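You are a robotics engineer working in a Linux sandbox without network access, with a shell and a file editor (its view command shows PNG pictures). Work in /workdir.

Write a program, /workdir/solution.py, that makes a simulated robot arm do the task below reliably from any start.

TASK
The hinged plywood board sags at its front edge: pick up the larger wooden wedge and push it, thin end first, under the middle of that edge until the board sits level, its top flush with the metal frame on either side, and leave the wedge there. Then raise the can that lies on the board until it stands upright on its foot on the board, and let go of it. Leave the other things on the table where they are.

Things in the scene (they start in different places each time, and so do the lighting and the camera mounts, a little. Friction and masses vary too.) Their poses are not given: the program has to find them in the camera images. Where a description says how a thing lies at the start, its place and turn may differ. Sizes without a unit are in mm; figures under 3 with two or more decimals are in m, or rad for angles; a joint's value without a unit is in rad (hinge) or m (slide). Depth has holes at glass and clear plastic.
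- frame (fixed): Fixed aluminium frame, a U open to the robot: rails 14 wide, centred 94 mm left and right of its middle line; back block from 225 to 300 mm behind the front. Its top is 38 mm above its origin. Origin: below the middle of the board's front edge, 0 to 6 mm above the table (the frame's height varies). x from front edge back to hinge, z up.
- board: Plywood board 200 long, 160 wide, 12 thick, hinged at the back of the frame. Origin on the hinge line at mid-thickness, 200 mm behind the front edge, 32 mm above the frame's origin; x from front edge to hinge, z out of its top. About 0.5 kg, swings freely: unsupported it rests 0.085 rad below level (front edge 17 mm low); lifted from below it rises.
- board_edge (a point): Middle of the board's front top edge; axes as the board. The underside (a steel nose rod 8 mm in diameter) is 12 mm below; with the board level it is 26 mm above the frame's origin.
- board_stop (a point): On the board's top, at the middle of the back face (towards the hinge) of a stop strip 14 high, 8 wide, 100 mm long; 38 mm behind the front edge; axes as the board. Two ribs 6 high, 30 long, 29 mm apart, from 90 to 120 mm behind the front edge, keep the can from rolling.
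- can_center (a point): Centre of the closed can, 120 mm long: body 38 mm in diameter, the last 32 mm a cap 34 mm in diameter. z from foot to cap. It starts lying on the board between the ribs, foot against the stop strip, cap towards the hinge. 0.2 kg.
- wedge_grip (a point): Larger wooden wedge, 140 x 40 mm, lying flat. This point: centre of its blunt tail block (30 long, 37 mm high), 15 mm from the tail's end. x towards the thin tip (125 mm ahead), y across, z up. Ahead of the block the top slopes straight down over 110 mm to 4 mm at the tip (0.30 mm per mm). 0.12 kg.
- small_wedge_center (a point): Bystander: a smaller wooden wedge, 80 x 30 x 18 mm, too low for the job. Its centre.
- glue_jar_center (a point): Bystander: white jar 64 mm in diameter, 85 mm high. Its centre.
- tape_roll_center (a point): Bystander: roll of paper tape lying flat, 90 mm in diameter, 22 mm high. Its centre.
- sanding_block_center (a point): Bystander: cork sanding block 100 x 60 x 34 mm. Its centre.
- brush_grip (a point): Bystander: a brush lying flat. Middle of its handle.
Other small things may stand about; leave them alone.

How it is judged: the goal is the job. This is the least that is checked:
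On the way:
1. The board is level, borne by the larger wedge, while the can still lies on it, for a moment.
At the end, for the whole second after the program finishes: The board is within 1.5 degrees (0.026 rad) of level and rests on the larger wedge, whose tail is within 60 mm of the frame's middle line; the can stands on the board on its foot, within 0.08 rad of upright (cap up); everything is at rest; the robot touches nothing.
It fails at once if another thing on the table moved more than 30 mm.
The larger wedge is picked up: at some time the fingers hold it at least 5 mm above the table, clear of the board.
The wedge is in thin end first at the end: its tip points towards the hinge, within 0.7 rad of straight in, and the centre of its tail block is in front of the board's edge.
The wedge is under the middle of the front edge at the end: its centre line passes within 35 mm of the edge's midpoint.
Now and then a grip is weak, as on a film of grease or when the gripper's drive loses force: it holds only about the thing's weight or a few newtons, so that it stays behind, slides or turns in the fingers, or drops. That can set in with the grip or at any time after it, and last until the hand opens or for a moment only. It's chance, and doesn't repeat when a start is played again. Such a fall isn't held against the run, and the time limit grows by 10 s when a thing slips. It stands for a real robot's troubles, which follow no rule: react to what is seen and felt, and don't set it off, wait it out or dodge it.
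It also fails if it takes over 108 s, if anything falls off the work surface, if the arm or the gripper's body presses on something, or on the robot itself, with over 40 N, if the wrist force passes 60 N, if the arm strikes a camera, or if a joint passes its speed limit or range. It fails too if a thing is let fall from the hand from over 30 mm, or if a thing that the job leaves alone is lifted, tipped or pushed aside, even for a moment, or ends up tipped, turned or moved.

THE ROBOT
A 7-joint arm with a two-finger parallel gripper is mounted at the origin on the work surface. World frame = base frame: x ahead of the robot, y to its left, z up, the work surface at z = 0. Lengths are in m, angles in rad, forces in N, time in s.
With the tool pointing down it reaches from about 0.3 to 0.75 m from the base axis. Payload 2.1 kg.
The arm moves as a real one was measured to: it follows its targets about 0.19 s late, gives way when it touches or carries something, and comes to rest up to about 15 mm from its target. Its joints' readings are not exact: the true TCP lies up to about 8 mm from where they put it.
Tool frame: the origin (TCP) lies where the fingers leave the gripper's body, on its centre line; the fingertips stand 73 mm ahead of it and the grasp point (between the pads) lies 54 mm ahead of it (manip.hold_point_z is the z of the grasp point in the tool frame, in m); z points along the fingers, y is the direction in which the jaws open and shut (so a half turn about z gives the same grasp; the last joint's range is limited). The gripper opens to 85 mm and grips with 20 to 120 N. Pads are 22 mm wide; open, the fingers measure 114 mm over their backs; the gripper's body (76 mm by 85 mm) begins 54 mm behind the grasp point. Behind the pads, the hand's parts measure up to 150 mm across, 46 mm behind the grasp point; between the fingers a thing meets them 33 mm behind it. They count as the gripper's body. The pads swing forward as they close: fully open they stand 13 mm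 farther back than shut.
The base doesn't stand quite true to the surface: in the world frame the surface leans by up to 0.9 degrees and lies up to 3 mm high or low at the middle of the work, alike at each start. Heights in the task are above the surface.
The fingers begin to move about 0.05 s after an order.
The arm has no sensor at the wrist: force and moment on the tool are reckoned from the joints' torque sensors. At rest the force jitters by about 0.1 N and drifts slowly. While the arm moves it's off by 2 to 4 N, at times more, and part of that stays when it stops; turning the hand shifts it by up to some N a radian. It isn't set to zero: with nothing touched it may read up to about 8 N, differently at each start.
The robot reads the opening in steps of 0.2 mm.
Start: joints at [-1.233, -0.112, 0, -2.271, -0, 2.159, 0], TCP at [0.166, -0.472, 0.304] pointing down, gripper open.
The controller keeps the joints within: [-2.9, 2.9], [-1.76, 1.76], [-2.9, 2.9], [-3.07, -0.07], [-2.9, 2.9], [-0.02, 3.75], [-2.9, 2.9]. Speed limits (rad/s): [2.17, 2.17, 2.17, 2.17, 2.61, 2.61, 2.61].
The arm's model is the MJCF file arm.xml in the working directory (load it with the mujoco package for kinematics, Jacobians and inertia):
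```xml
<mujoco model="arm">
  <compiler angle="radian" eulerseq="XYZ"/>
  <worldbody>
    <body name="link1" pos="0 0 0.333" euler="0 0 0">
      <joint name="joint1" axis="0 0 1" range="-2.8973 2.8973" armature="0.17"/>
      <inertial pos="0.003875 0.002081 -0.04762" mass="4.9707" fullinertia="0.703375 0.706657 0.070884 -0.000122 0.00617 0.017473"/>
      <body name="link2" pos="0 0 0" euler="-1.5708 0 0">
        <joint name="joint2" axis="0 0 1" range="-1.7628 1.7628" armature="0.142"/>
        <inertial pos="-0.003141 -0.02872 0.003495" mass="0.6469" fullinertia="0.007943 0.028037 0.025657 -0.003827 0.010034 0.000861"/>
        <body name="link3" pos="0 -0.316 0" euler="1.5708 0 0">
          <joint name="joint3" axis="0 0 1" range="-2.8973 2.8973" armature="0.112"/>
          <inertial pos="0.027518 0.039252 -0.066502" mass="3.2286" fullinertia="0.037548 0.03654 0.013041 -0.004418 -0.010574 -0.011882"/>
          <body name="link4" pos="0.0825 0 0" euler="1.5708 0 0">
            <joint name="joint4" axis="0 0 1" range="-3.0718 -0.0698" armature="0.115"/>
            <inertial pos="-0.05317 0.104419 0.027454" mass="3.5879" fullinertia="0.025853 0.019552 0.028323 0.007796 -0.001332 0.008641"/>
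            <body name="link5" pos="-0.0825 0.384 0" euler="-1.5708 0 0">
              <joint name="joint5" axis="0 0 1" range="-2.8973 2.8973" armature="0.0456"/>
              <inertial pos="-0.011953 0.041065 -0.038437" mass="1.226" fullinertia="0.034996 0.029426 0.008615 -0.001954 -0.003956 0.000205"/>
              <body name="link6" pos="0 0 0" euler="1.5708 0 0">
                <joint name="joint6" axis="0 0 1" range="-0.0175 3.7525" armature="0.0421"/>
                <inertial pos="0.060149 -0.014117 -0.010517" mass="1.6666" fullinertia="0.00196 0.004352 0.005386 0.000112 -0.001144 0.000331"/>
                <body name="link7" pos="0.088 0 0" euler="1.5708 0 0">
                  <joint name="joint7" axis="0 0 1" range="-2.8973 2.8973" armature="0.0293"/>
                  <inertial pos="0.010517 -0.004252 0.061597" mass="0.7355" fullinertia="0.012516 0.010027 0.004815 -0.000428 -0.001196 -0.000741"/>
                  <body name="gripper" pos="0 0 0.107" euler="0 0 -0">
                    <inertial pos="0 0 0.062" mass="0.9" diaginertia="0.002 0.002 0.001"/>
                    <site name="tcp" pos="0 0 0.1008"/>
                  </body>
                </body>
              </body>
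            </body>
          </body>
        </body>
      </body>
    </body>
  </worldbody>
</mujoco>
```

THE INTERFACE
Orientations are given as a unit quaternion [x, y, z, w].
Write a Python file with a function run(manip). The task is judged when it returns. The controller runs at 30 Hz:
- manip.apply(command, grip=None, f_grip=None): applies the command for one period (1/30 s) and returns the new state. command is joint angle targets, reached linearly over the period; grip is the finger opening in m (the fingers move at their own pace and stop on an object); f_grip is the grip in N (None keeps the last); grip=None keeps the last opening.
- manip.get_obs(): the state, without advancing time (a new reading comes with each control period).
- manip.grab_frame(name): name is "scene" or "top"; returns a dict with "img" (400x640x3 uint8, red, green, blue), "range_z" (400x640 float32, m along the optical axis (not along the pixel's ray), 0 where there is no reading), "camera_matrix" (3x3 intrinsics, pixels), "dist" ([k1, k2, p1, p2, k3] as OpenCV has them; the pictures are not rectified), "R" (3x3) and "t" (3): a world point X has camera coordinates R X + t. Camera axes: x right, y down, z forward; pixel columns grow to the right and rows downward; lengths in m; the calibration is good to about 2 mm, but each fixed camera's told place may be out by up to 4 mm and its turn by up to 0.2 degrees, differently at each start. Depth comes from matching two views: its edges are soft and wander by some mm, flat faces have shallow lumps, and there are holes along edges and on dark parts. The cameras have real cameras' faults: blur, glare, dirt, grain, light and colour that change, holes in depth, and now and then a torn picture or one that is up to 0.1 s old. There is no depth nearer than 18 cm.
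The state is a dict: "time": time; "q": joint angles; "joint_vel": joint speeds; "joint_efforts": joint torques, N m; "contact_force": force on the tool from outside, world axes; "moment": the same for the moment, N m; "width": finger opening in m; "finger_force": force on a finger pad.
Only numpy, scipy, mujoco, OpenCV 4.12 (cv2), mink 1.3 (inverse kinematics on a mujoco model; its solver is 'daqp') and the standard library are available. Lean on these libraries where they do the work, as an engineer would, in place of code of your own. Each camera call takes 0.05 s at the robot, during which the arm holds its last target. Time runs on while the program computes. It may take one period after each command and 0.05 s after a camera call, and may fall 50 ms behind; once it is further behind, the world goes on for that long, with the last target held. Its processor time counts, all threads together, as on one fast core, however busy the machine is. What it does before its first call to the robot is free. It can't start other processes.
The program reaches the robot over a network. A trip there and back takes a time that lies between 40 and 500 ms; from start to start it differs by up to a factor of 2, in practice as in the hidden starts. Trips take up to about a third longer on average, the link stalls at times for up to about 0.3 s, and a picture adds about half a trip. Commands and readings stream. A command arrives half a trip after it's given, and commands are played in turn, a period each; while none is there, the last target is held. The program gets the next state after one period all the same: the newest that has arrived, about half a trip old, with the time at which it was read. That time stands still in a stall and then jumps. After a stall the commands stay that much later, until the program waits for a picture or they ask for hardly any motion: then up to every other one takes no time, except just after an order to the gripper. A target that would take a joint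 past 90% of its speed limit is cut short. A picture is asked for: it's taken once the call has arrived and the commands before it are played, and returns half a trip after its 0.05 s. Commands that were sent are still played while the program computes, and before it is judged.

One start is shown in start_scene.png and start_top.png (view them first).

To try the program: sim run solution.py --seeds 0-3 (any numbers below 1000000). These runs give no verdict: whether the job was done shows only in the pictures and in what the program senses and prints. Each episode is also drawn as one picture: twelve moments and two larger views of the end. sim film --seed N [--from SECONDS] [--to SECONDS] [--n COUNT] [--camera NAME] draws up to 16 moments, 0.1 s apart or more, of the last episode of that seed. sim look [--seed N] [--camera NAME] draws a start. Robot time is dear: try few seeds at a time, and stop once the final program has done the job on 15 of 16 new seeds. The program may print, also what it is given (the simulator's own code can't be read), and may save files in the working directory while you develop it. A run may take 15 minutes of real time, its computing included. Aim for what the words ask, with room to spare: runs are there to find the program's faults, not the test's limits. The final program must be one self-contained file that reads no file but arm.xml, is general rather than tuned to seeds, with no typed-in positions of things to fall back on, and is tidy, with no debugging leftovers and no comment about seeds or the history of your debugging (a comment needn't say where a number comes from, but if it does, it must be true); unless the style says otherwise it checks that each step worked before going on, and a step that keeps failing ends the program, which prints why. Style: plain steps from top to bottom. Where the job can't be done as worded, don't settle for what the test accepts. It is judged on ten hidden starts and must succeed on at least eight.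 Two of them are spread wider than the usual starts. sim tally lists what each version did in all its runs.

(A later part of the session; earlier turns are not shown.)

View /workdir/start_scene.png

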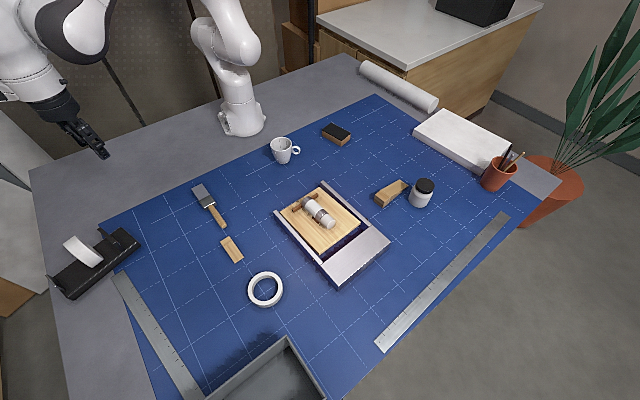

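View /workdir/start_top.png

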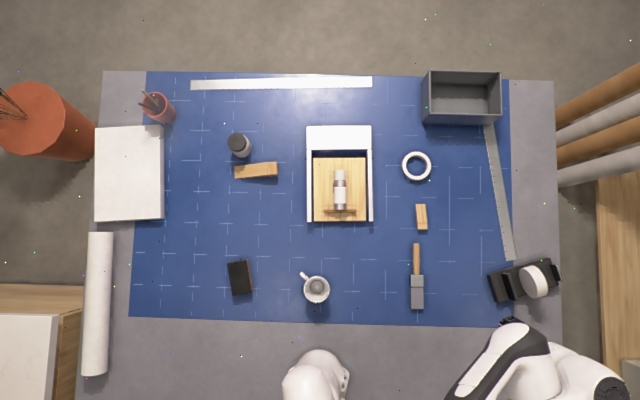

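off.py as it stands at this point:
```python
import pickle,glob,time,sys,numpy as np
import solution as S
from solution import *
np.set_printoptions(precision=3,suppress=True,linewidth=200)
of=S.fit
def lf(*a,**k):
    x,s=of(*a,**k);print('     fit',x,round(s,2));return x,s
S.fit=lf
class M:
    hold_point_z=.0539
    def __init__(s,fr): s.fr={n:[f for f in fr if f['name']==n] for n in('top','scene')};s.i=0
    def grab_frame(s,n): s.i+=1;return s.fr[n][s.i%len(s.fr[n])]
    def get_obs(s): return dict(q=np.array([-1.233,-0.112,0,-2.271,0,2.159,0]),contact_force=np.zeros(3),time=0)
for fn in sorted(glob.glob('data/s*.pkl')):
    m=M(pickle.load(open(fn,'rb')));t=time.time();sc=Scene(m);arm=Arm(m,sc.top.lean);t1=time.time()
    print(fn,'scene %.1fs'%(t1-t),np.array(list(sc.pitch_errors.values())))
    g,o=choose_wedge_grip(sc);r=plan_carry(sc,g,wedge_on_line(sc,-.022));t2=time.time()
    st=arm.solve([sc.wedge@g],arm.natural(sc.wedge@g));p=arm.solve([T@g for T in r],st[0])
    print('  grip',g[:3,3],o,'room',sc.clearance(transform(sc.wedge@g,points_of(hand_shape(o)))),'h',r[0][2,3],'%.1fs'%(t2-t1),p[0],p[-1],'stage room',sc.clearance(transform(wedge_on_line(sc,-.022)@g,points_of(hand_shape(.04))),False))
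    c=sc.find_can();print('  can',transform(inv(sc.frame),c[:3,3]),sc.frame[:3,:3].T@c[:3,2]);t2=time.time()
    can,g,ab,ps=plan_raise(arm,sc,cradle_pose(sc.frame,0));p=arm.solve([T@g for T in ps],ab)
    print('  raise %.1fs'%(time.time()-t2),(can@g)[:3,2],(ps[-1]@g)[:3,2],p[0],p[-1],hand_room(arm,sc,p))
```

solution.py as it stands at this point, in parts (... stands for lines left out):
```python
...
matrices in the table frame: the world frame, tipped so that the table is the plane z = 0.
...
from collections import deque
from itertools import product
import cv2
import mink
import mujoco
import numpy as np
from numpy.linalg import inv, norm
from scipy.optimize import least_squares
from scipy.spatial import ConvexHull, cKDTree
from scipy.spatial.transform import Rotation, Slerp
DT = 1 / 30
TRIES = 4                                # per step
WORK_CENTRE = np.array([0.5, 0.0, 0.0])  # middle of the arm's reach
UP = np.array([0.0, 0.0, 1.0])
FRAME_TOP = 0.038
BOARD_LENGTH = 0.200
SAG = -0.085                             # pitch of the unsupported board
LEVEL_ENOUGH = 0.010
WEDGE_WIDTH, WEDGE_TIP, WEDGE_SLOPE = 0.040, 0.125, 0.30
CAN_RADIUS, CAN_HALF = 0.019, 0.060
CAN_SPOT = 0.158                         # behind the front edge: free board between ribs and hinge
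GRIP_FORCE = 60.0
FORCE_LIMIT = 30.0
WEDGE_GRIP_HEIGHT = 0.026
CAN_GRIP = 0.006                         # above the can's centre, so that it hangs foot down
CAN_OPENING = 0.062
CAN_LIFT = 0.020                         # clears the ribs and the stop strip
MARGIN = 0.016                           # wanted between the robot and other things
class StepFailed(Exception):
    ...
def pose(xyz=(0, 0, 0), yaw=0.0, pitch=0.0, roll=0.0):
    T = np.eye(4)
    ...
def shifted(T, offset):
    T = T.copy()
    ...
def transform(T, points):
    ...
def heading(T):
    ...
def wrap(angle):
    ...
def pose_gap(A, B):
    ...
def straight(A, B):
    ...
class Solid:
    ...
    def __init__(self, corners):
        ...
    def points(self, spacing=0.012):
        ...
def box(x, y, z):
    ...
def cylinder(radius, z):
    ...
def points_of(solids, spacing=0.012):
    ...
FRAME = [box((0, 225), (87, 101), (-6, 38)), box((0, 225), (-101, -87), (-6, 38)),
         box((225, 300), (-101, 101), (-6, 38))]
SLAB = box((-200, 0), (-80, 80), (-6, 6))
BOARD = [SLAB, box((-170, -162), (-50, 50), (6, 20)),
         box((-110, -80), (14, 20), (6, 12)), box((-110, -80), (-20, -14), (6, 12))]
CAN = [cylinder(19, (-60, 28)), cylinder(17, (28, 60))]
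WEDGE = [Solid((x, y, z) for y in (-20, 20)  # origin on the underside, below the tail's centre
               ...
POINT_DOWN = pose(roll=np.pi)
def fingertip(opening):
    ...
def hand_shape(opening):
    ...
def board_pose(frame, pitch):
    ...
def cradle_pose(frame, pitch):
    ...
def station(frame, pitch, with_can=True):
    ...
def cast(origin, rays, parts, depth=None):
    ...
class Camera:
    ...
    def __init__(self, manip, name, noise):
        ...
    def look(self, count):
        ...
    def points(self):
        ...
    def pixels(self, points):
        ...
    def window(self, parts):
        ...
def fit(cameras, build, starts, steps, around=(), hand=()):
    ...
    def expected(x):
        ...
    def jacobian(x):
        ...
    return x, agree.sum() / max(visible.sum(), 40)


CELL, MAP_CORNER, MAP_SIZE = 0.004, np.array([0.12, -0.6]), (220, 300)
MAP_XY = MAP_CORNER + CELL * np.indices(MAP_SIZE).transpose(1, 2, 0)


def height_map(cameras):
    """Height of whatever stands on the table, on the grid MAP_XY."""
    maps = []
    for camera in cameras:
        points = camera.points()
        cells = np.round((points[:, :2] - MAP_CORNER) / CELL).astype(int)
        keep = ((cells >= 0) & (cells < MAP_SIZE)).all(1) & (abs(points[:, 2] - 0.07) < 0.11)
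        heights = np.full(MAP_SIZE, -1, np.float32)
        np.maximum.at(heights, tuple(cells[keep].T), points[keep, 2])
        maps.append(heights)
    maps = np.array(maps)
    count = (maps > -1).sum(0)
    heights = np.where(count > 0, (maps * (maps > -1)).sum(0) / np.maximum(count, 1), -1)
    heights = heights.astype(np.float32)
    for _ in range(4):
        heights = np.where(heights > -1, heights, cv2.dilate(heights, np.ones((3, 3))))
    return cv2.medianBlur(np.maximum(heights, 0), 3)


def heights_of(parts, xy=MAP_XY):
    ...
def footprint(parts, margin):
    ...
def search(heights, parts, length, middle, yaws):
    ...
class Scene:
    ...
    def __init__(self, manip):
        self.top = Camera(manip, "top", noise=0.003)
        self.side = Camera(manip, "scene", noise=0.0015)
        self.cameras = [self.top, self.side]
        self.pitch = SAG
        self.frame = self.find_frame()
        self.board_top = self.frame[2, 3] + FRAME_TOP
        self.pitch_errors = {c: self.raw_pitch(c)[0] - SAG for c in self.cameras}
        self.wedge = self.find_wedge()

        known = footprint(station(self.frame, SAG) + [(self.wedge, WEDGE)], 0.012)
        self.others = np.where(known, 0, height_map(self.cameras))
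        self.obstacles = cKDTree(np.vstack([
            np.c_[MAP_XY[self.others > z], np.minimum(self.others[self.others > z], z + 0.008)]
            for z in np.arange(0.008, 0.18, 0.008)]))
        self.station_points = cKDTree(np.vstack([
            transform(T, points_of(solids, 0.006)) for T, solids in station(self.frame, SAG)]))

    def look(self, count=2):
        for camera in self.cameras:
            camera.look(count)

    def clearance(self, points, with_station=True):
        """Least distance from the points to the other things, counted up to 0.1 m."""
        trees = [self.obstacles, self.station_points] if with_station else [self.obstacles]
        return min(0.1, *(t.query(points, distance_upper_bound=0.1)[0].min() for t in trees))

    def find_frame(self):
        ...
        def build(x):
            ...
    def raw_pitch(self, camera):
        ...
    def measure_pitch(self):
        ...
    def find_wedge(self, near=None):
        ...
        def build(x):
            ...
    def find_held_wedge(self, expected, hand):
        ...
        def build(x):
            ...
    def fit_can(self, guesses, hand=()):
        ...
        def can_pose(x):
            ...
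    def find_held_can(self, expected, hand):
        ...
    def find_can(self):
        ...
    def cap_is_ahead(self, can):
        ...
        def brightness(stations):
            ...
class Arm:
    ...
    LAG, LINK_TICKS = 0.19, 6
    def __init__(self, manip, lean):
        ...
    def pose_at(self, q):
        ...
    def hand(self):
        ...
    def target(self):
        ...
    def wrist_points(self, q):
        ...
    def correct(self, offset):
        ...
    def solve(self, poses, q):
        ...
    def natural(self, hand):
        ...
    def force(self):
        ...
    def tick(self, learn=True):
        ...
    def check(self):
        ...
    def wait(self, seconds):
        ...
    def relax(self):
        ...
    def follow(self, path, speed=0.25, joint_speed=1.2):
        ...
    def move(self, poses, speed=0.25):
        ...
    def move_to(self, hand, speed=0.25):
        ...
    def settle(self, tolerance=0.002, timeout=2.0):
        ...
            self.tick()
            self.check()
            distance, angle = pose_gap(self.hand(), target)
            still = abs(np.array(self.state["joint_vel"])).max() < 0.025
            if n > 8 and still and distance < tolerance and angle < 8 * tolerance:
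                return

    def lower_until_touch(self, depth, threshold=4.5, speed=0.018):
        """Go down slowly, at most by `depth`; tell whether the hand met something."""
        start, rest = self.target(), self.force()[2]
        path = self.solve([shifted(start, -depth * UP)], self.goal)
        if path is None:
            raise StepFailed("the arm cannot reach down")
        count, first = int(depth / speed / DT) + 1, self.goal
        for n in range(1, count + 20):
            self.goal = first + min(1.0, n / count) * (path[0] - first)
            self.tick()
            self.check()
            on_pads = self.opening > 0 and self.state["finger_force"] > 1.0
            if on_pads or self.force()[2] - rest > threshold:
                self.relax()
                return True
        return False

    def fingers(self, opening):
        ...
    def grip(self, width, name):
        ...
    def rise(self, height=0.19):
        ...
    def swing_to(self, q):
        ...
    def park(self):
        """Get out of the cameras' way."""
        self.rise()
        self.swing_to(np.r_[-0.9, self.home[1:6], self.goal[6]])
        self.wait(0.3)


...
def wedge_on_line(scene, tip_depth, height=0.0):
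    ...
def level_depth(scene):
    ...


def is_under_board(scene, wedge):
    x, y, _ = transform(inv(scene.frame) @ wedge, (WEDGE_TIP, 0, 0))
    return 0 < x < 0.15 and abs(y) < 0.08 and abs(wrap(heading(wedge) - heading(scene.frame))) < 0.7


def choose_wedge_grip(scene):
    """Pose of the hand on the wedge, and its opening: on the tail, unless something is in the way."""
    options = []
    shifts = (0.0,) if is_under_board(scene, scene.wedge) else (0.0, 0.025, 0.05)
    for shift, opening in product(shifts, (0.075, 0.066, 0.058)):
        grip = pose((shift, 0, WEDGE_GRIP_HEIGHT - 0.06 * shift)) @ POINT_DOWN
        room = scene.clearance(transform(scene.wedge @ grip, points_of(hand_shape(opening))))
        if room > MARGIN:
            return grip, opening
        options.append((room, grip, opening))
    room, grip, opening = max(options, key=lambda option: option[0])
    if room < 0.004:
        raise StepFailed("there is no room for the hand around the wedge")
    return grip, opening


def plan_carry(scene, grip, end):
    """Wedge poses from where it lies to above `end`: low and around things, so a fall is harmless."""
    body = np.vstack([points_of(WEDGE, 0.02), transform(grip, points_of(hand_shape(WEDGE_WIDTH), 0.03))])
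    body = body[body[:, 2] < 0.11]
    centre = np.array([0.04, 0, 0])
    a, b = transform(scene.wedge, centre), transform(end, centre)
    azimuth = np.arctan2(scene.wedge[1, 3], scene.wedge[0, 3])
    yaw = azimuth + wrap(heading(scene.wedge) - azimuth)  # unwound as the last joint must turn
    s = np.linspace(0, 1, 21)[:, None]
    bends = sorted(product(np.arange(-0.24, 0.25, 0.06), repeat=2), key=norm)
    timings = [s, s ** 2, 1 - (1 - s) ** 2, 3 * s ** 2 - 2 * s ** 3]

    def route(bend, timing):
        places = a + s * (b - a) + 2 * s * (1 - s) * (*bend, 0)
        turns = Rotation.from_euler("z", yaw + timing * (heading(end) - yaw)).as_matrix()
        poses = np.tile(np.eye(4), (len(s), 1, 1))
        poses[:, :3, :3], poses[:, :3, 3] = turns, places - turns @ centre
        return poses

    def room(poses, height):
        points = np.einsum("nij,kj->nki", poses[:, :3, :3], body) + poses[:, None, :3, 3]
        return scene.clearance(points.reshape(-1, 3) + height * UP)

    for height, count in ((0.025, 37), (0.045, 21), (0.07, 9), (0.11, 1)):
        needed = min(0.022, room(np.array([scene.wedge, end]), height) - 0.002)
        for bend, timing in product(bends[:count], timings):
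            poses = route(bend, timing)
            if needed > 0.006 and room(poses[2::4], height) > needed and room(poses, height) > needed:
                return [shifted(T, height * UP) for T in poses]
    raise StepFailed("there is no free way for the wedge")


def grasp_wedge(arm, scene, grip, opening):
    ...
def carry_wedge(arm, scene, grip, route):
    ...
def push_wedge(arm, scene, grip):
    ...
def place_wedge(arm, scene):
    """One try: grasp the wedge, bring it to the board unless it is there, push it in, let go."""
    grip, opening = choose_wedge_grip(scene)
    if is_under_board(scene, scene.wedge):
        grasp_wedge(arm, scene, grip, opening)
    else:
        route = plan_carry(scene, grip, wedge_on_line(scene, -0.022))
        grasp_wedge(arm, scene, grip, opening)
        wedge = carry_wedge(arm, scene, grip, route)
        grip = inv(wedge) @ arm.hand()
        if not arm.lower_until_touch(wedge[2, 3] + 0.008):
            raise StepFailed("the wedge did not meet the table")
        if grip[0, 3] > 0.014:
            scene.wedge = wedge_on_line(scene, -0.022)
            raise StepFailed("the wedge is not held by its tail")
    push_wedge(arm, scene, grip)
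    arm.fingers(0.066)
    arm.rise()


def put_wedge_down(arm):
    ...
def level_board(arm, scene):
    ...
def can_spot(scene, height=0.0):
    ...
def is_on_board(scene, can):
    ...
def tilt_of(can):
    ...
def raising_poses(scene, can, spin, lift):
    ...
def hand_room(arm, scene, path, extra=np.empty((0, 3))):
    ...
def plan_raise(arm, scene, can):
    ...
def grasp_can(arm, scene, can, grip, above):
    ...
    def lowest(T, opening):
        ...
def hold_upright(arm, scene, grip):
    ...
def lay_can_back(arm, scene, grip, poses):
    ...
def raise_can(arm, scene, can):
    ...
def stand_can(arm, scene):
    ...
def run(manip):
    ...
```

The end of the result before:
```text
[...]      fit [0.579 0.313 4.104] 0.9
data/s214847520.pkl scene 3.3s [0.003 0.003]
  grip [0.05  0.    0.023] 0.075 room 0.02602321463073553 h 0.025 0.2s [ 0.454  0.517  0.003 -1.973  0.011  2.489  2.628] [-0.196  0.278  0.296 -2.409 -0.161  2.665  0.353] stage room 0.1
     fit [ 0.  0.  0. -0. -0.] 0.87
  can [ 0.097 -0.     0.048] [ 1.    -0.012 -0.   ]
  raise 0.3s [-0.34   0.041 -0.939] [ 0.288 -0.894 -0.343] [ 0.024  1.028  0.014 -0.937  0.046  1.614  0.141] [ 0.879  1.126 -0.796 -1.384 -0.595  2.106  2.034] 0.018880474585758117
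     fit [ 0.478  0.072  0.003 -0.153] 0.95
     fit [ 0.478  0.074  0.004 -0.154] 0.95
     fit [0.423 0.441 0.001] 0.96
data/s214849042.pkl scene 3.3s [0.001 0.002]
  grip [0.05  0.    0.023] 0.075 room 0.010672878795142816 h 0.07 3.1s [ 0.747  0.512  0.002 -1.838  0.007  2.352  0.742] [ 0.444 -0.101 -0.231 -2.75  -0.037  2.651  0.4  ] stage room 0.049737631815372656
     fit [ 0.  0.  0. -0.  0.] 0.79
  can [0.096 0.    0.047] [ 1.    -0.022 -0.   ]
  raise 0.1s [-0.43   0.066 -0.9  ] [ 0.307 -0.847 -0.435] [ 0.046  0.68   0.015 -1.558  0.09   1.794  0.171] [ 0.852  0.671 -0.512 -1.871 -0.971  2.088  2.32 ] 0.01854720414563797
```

```bash
cd /workdir; cat > t2.py <<'E'
exec(open('off.py').read().split('for fn in')[0]);S.fit=of
Hs=[]
for fn in sorted(glob.glob('data/s*.pkl')):
    m=M(pickle.load(open(fn,'rb')));sc=Scene(m)
    im=cv2.applyColorMap(np.clip(sc.others*2500,0,255).astype(np.uint8),cv2.COLORMAP_TURBO);im[sc.others<=.008]=0
    im[footprint(station(sc.frame,SAG)+[(sc.wedge,WEDGE)],0)]=128;Hs.append(im[::-1,::-1])
cv2.imwrite('T.png',cv2.resize(np.vstack([np.hstack(Hs[i:i+3]) for i in(0,3,5)]),None,fx=2,fy=2,interpolation=0))
E
python t2.py
```

View /workdir/T.png

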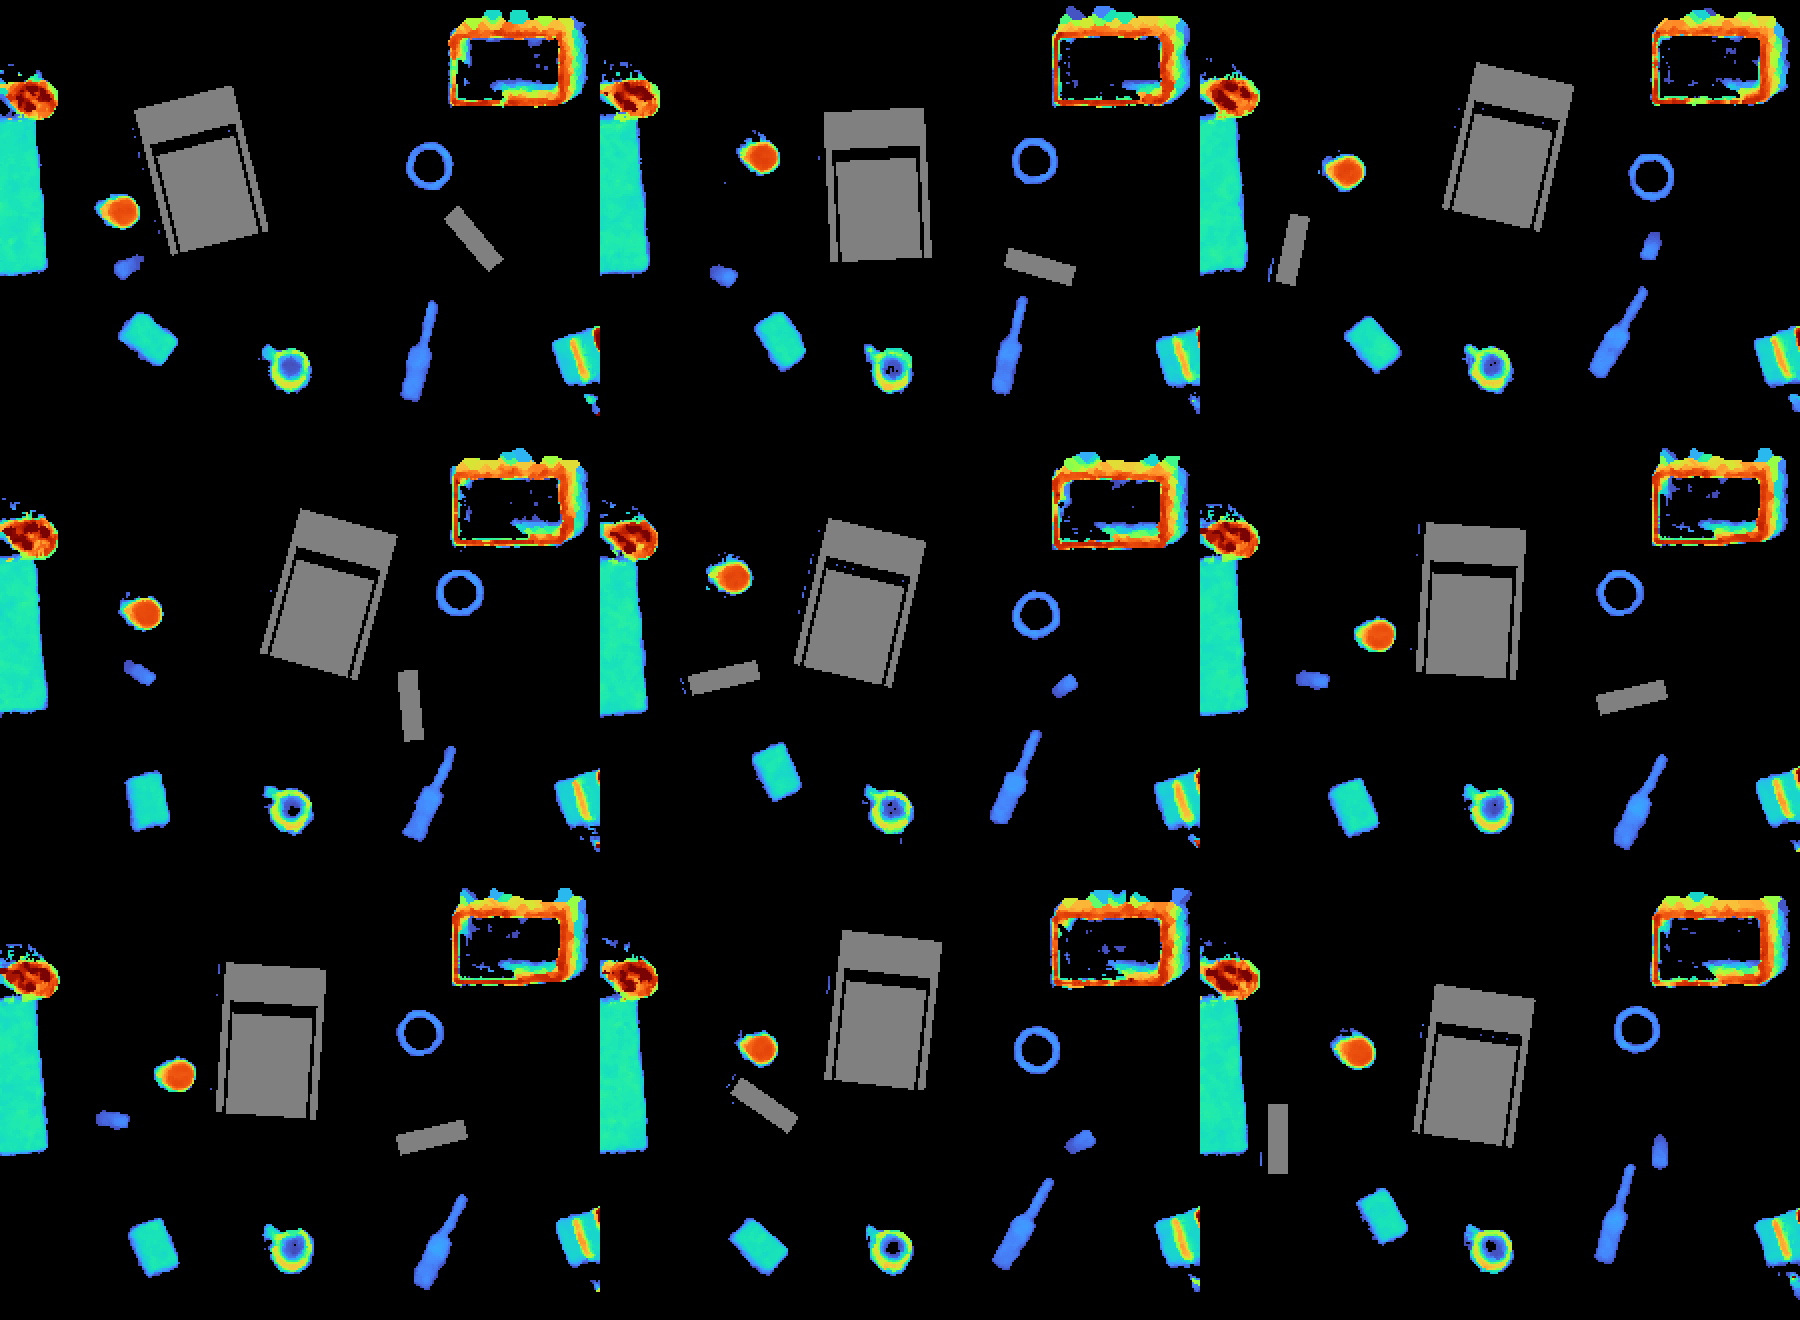

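```bash
cd /workdir; cat > ed.py <<'E'
def edit(*pairs,fn='/workdir/solution.py'):
    s=open(fn).read()
    for a,b in zip(pairs[::2],pairs[1::2]):
        assert s.count(a)==1,(s.count(a),a)
        s=s.replace(a,b)
    open(fn,'w').write(s)
E
python - <<'E'
from ed import edit
edit('''        known = footprint(station(self.frame, SAG) + [(self.wedge, WEDGE)], 0.012)
        self.others = np.where(known, 0, height_map(self.cameras))
''','''        self.others = self.map_other_things()
''','''    def clearance(self, points''','''    def map_other_things(self):
        """Height map of what is to be left alone; thin rims look too low, so it errs upwards."""
        known = footprint(station(self.frame, SAG) + [(self.wedge, WEDGE)], 0.014)
        raised = (height_map(self.cameras) > 0.008) & ~known
        _, labels, stats, _ = cv2.connectedComponentsWithStats(raised.astype(np.uint8))
        raised &= stats[labels, cv2.CC_STAT_AREA] >= 25
        highest = np.maximum(height_map([self.top]), height_map([self.side], fill=1))
        return raised * cv2.dilate(highest, np.ones((3, 3)))

    def clearance(self, points''',
'def height_map(cameras):','def height_map(cameras, fill=4):',
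'    for _ in range(4):\n        heights = np.where','    for _ in range(fill):\n        heights = np.where',
'np.r_[-0.9, self.home[1:6], self.goal[6]]','np.r_[self.home[:6], self.goal[6]]',
'''def plan_carry(''','''def choose_entry(scene, grip):
    """Where to set the wedge down before the edge: straight on, or askew if that leaves more room."""
    body = np.vstack([points_of(WEDGE), transform(grip, points_of(hand_shape(0.062)))])
    entries = [shifted(scene.frame @ pose((-0.02 - 0.02 * abs(skew), 0, 0), skew)
                       @ pose((-WEDGE_TIP, 0, 0)), -scene.frame[2, 3] * UP)
               for skew in (0, -0.15, 0.15, -0.3, 0.3, -0.45, 0.45, -0.6, 0.6)]
    return max(entries, key=lambda T: min(0.025, scene.clearance(transform(T, body), False)))


def plan_carry(''',
'route = plan_carry(scene, grip, wedge_on_line(scene, -0.022))','entry = choose_entry(scene, grip)\n        route = plan_carry(scene, grip, entry)',
'            scene.wedge = wedge_on_line(scene, -0.022)\n','            scene.wedge = entry\n')
E
sed -i 's/wedge_on_line(sc,-.022)/choose_entry(sc,g)/g; s/^S.fit=lf/#/' off.py; OMP_NUM_THREADS=1 python off.py | grep -E "grip|scene"; python t2.py
cat > harness.py <<'E'

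# ---- dev harness
import pickle as _pk, time as _tm, sys as _sys
_run=run
_LOG=[];_FR=[]
np.set_printoptions(precision=3,suppress=True,linewidth=200)
class _M:
    def __init__(s,m): s.m=m;s.hold_point_z=m.hold_point_z;s.t=0;s.hook=None
    def get_obs(s): return s.m.get_obs()
    def grab_frame(s,n):
        f=s.m.grab_frame(n);_FR.append((s.t,n,f));return f
    def apply(s,c,g,f):
        g=_hook(s,g)
        o=s.m.apply(c,g,f);s.t=o['time'];_LOG.append((np.array(c),g,o));return o
def _hook(s,g): return g
_print=print
def print(*a): _print('%5.1f'%_m.t,*a)
def _wrap(owner,name,after):
    f=getattr(owner,name) if not isinstance(owner,dict) else owner[name]
    def g(*a,**k):
        t=_m.t;r=f(*a,**k);x=after(a,r,_m.t-t)
        if x: print('   ',name,x)
        return r
    if isinstance(owner,dict): owner[name]=g
    else: setattr(owner,name,g)
def _st(a,r,dt):
    A=a[0];return '%.1fs %s err %s ang %.3f F %s'%(dt,r,((A.hand()-A.target())[:3,3]*1e3).round(1),pose_gap(A.hand(),A.target())[1],A.force().round(1))
if VERB: _wrap(Arm,'settle',_st)
_wrap(Arm,'lower_until_touch',lambda a,r,dt:_st(a,r,dt)+' z %.4f'%a[0].hand()[2,3])
_wrap(Arm,'correct',lambda a,r,dt:str(a[1]*1e3))
_wrap(Arm,'grip',lambda a,r,dt:'%.1f mm %.0f N'%(a[0].state['width']*1e3,a[0].state['finger_force']))
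_wrap(globals(),'fit',lambda a,r,dt:'%s %.2f'%r if len(a[0])>1 else None)
_wrap(globals(),'choose_wedge_grip',lambda a,r,dt:'%s %s frame %s %.2f'%(r[0][:3,3],r[1],a[0].frame[:3,3],heading(a[0].frame)))
_wrap(globals(),'plan_carry',lambda a,r,dt:'h %.3f skew %.2f'%(r[0][2,3],heading(a[2])-heading(a[0].frame)))
_SC=[]
_wrap(Scene,'__init__',lambda a,r,dt:_SC.append(a[0]))
def run(manip):
    global _m
    _m=_M(manip)
    try: _run(_m)
    finally:
        if _SC:
            sc=_SC[0];sc.look(2);print('final pitch',[round(sc.raw_pitch(c)[0]-sc.pitch_errors[c],4) for c in sc.cameras])
        n='data/r%d.pkl'%int(_tm.time()*1000%1e8);_pk.dump((_LOG,_FR),open(n,'wb'));print(n)
E
cat > dev.sh <<'E'
# usage: dev.sh seeds [verb] [extra]
( cat solution.py; echo "VERB=${2:-0}"; cat harness.py; [ -n "$3" ] && cat $3 ) > dev.py; sim run dev.py --seeds $1
E
```

View /workdir/T.png

```text
data/s214797651.pkl scene 4.1s [0.002 0.002]
  grip [0.    0.    0.026] 0.075 room 0.05683535411576869 h 0.025 0.3s [-0.512  0.597  0.002 -1.837  0.007  2.424  1.926] [-0.353  0.04   0.652 -2.755 -0.038  2.785  0.084] stage room 0.049016755594551924
data/s214799961.pkl scene 3.8s [ 0.004 -0.002]
  grip [0.    0.    0.026] 0.075 room 0.053610957490848536 h 0.045 0.3s [-0.641  0.354 -0.    -2.18  -0.     2.529 -1.925] [-0.226 -0.188  0.417 -2.926  0.208  2.742  0.091] stage room 0.007593730646574324
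data/s214801615.pkl scene 3.7s [0.001 0.001]
  grip [0.    0.    0.026] 0.075 room 0.032847597374870564 h 0.025 0.2s [ 0.758  0.51   0.002 -1.974  0.008  2.487  0.97 ] [ 0.317  0.1   -0.19  -2.664  0.067  2.76   0.297] stage room 0.06641457887662848
data/s214802424.pkl scene 3.9s [-0.002 -0.001]
  grip [0.    0.    0.026] 0.075 room 0.037028930000266067 h 0.025 0.3s [-0.399  0.41   0.002 -2.159  0.007  2.562  2.634] [-0.504  0.081  0.529 -2.705 -0.092  2.769  0.383] stage room 0.05900855476619188
data/s214841760.pkl scene 3.5s [-0.003  0.004]
  grip [0.    0.    0.026] 0.075 room 0.07647559199810283 h 0.07 4.0s [ 0.663  0.519  0.002 -1.817  0.01   2.334  2.   ] [ 0.351 -0.055  0.011 -2.682  0.016  2.622  0.584] stage room 0.033427656214153355
data/s214844540.pkl scene 3.8s [0.    0.002]
  grip [0.    0.    0.026] 0.075 room 0.09783896327962613 h 0.025 0.2s [-0.425  0.303  0.001 -2.339  0.003  2.637  0.901] [-0.174  0.035  0.362 -2.759 -0.024  2.789  0.28 ] stage room 0.04133198466521573
data/s214847520.pkl scene 3.4s [0.003 0.003]
  grip [0.05  0.    0.023] 0.075 room 0.017246737590189295 h 0.025 0.2s [ 0.454  0.517  0.003 -1.973  0.011  2.489  2.628] [-0.195  0.282  0.295 -2.402 -0.161  2.662  0.352] stage room 0.1
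data/s214849042.pkl scene 3.8s [0.001 0.002]
  grip [0.    0.    0.026] 0.075 room 0.026520279060556172 h 0.07 2.9s [ 0.802  0.415  0.002 -1.989  0.007  2.407  0.797] [ 0.567 -0.188 -0.22  -2.836 -0.074  2.65   0.87 ] stage room 0.028165787419559635
```

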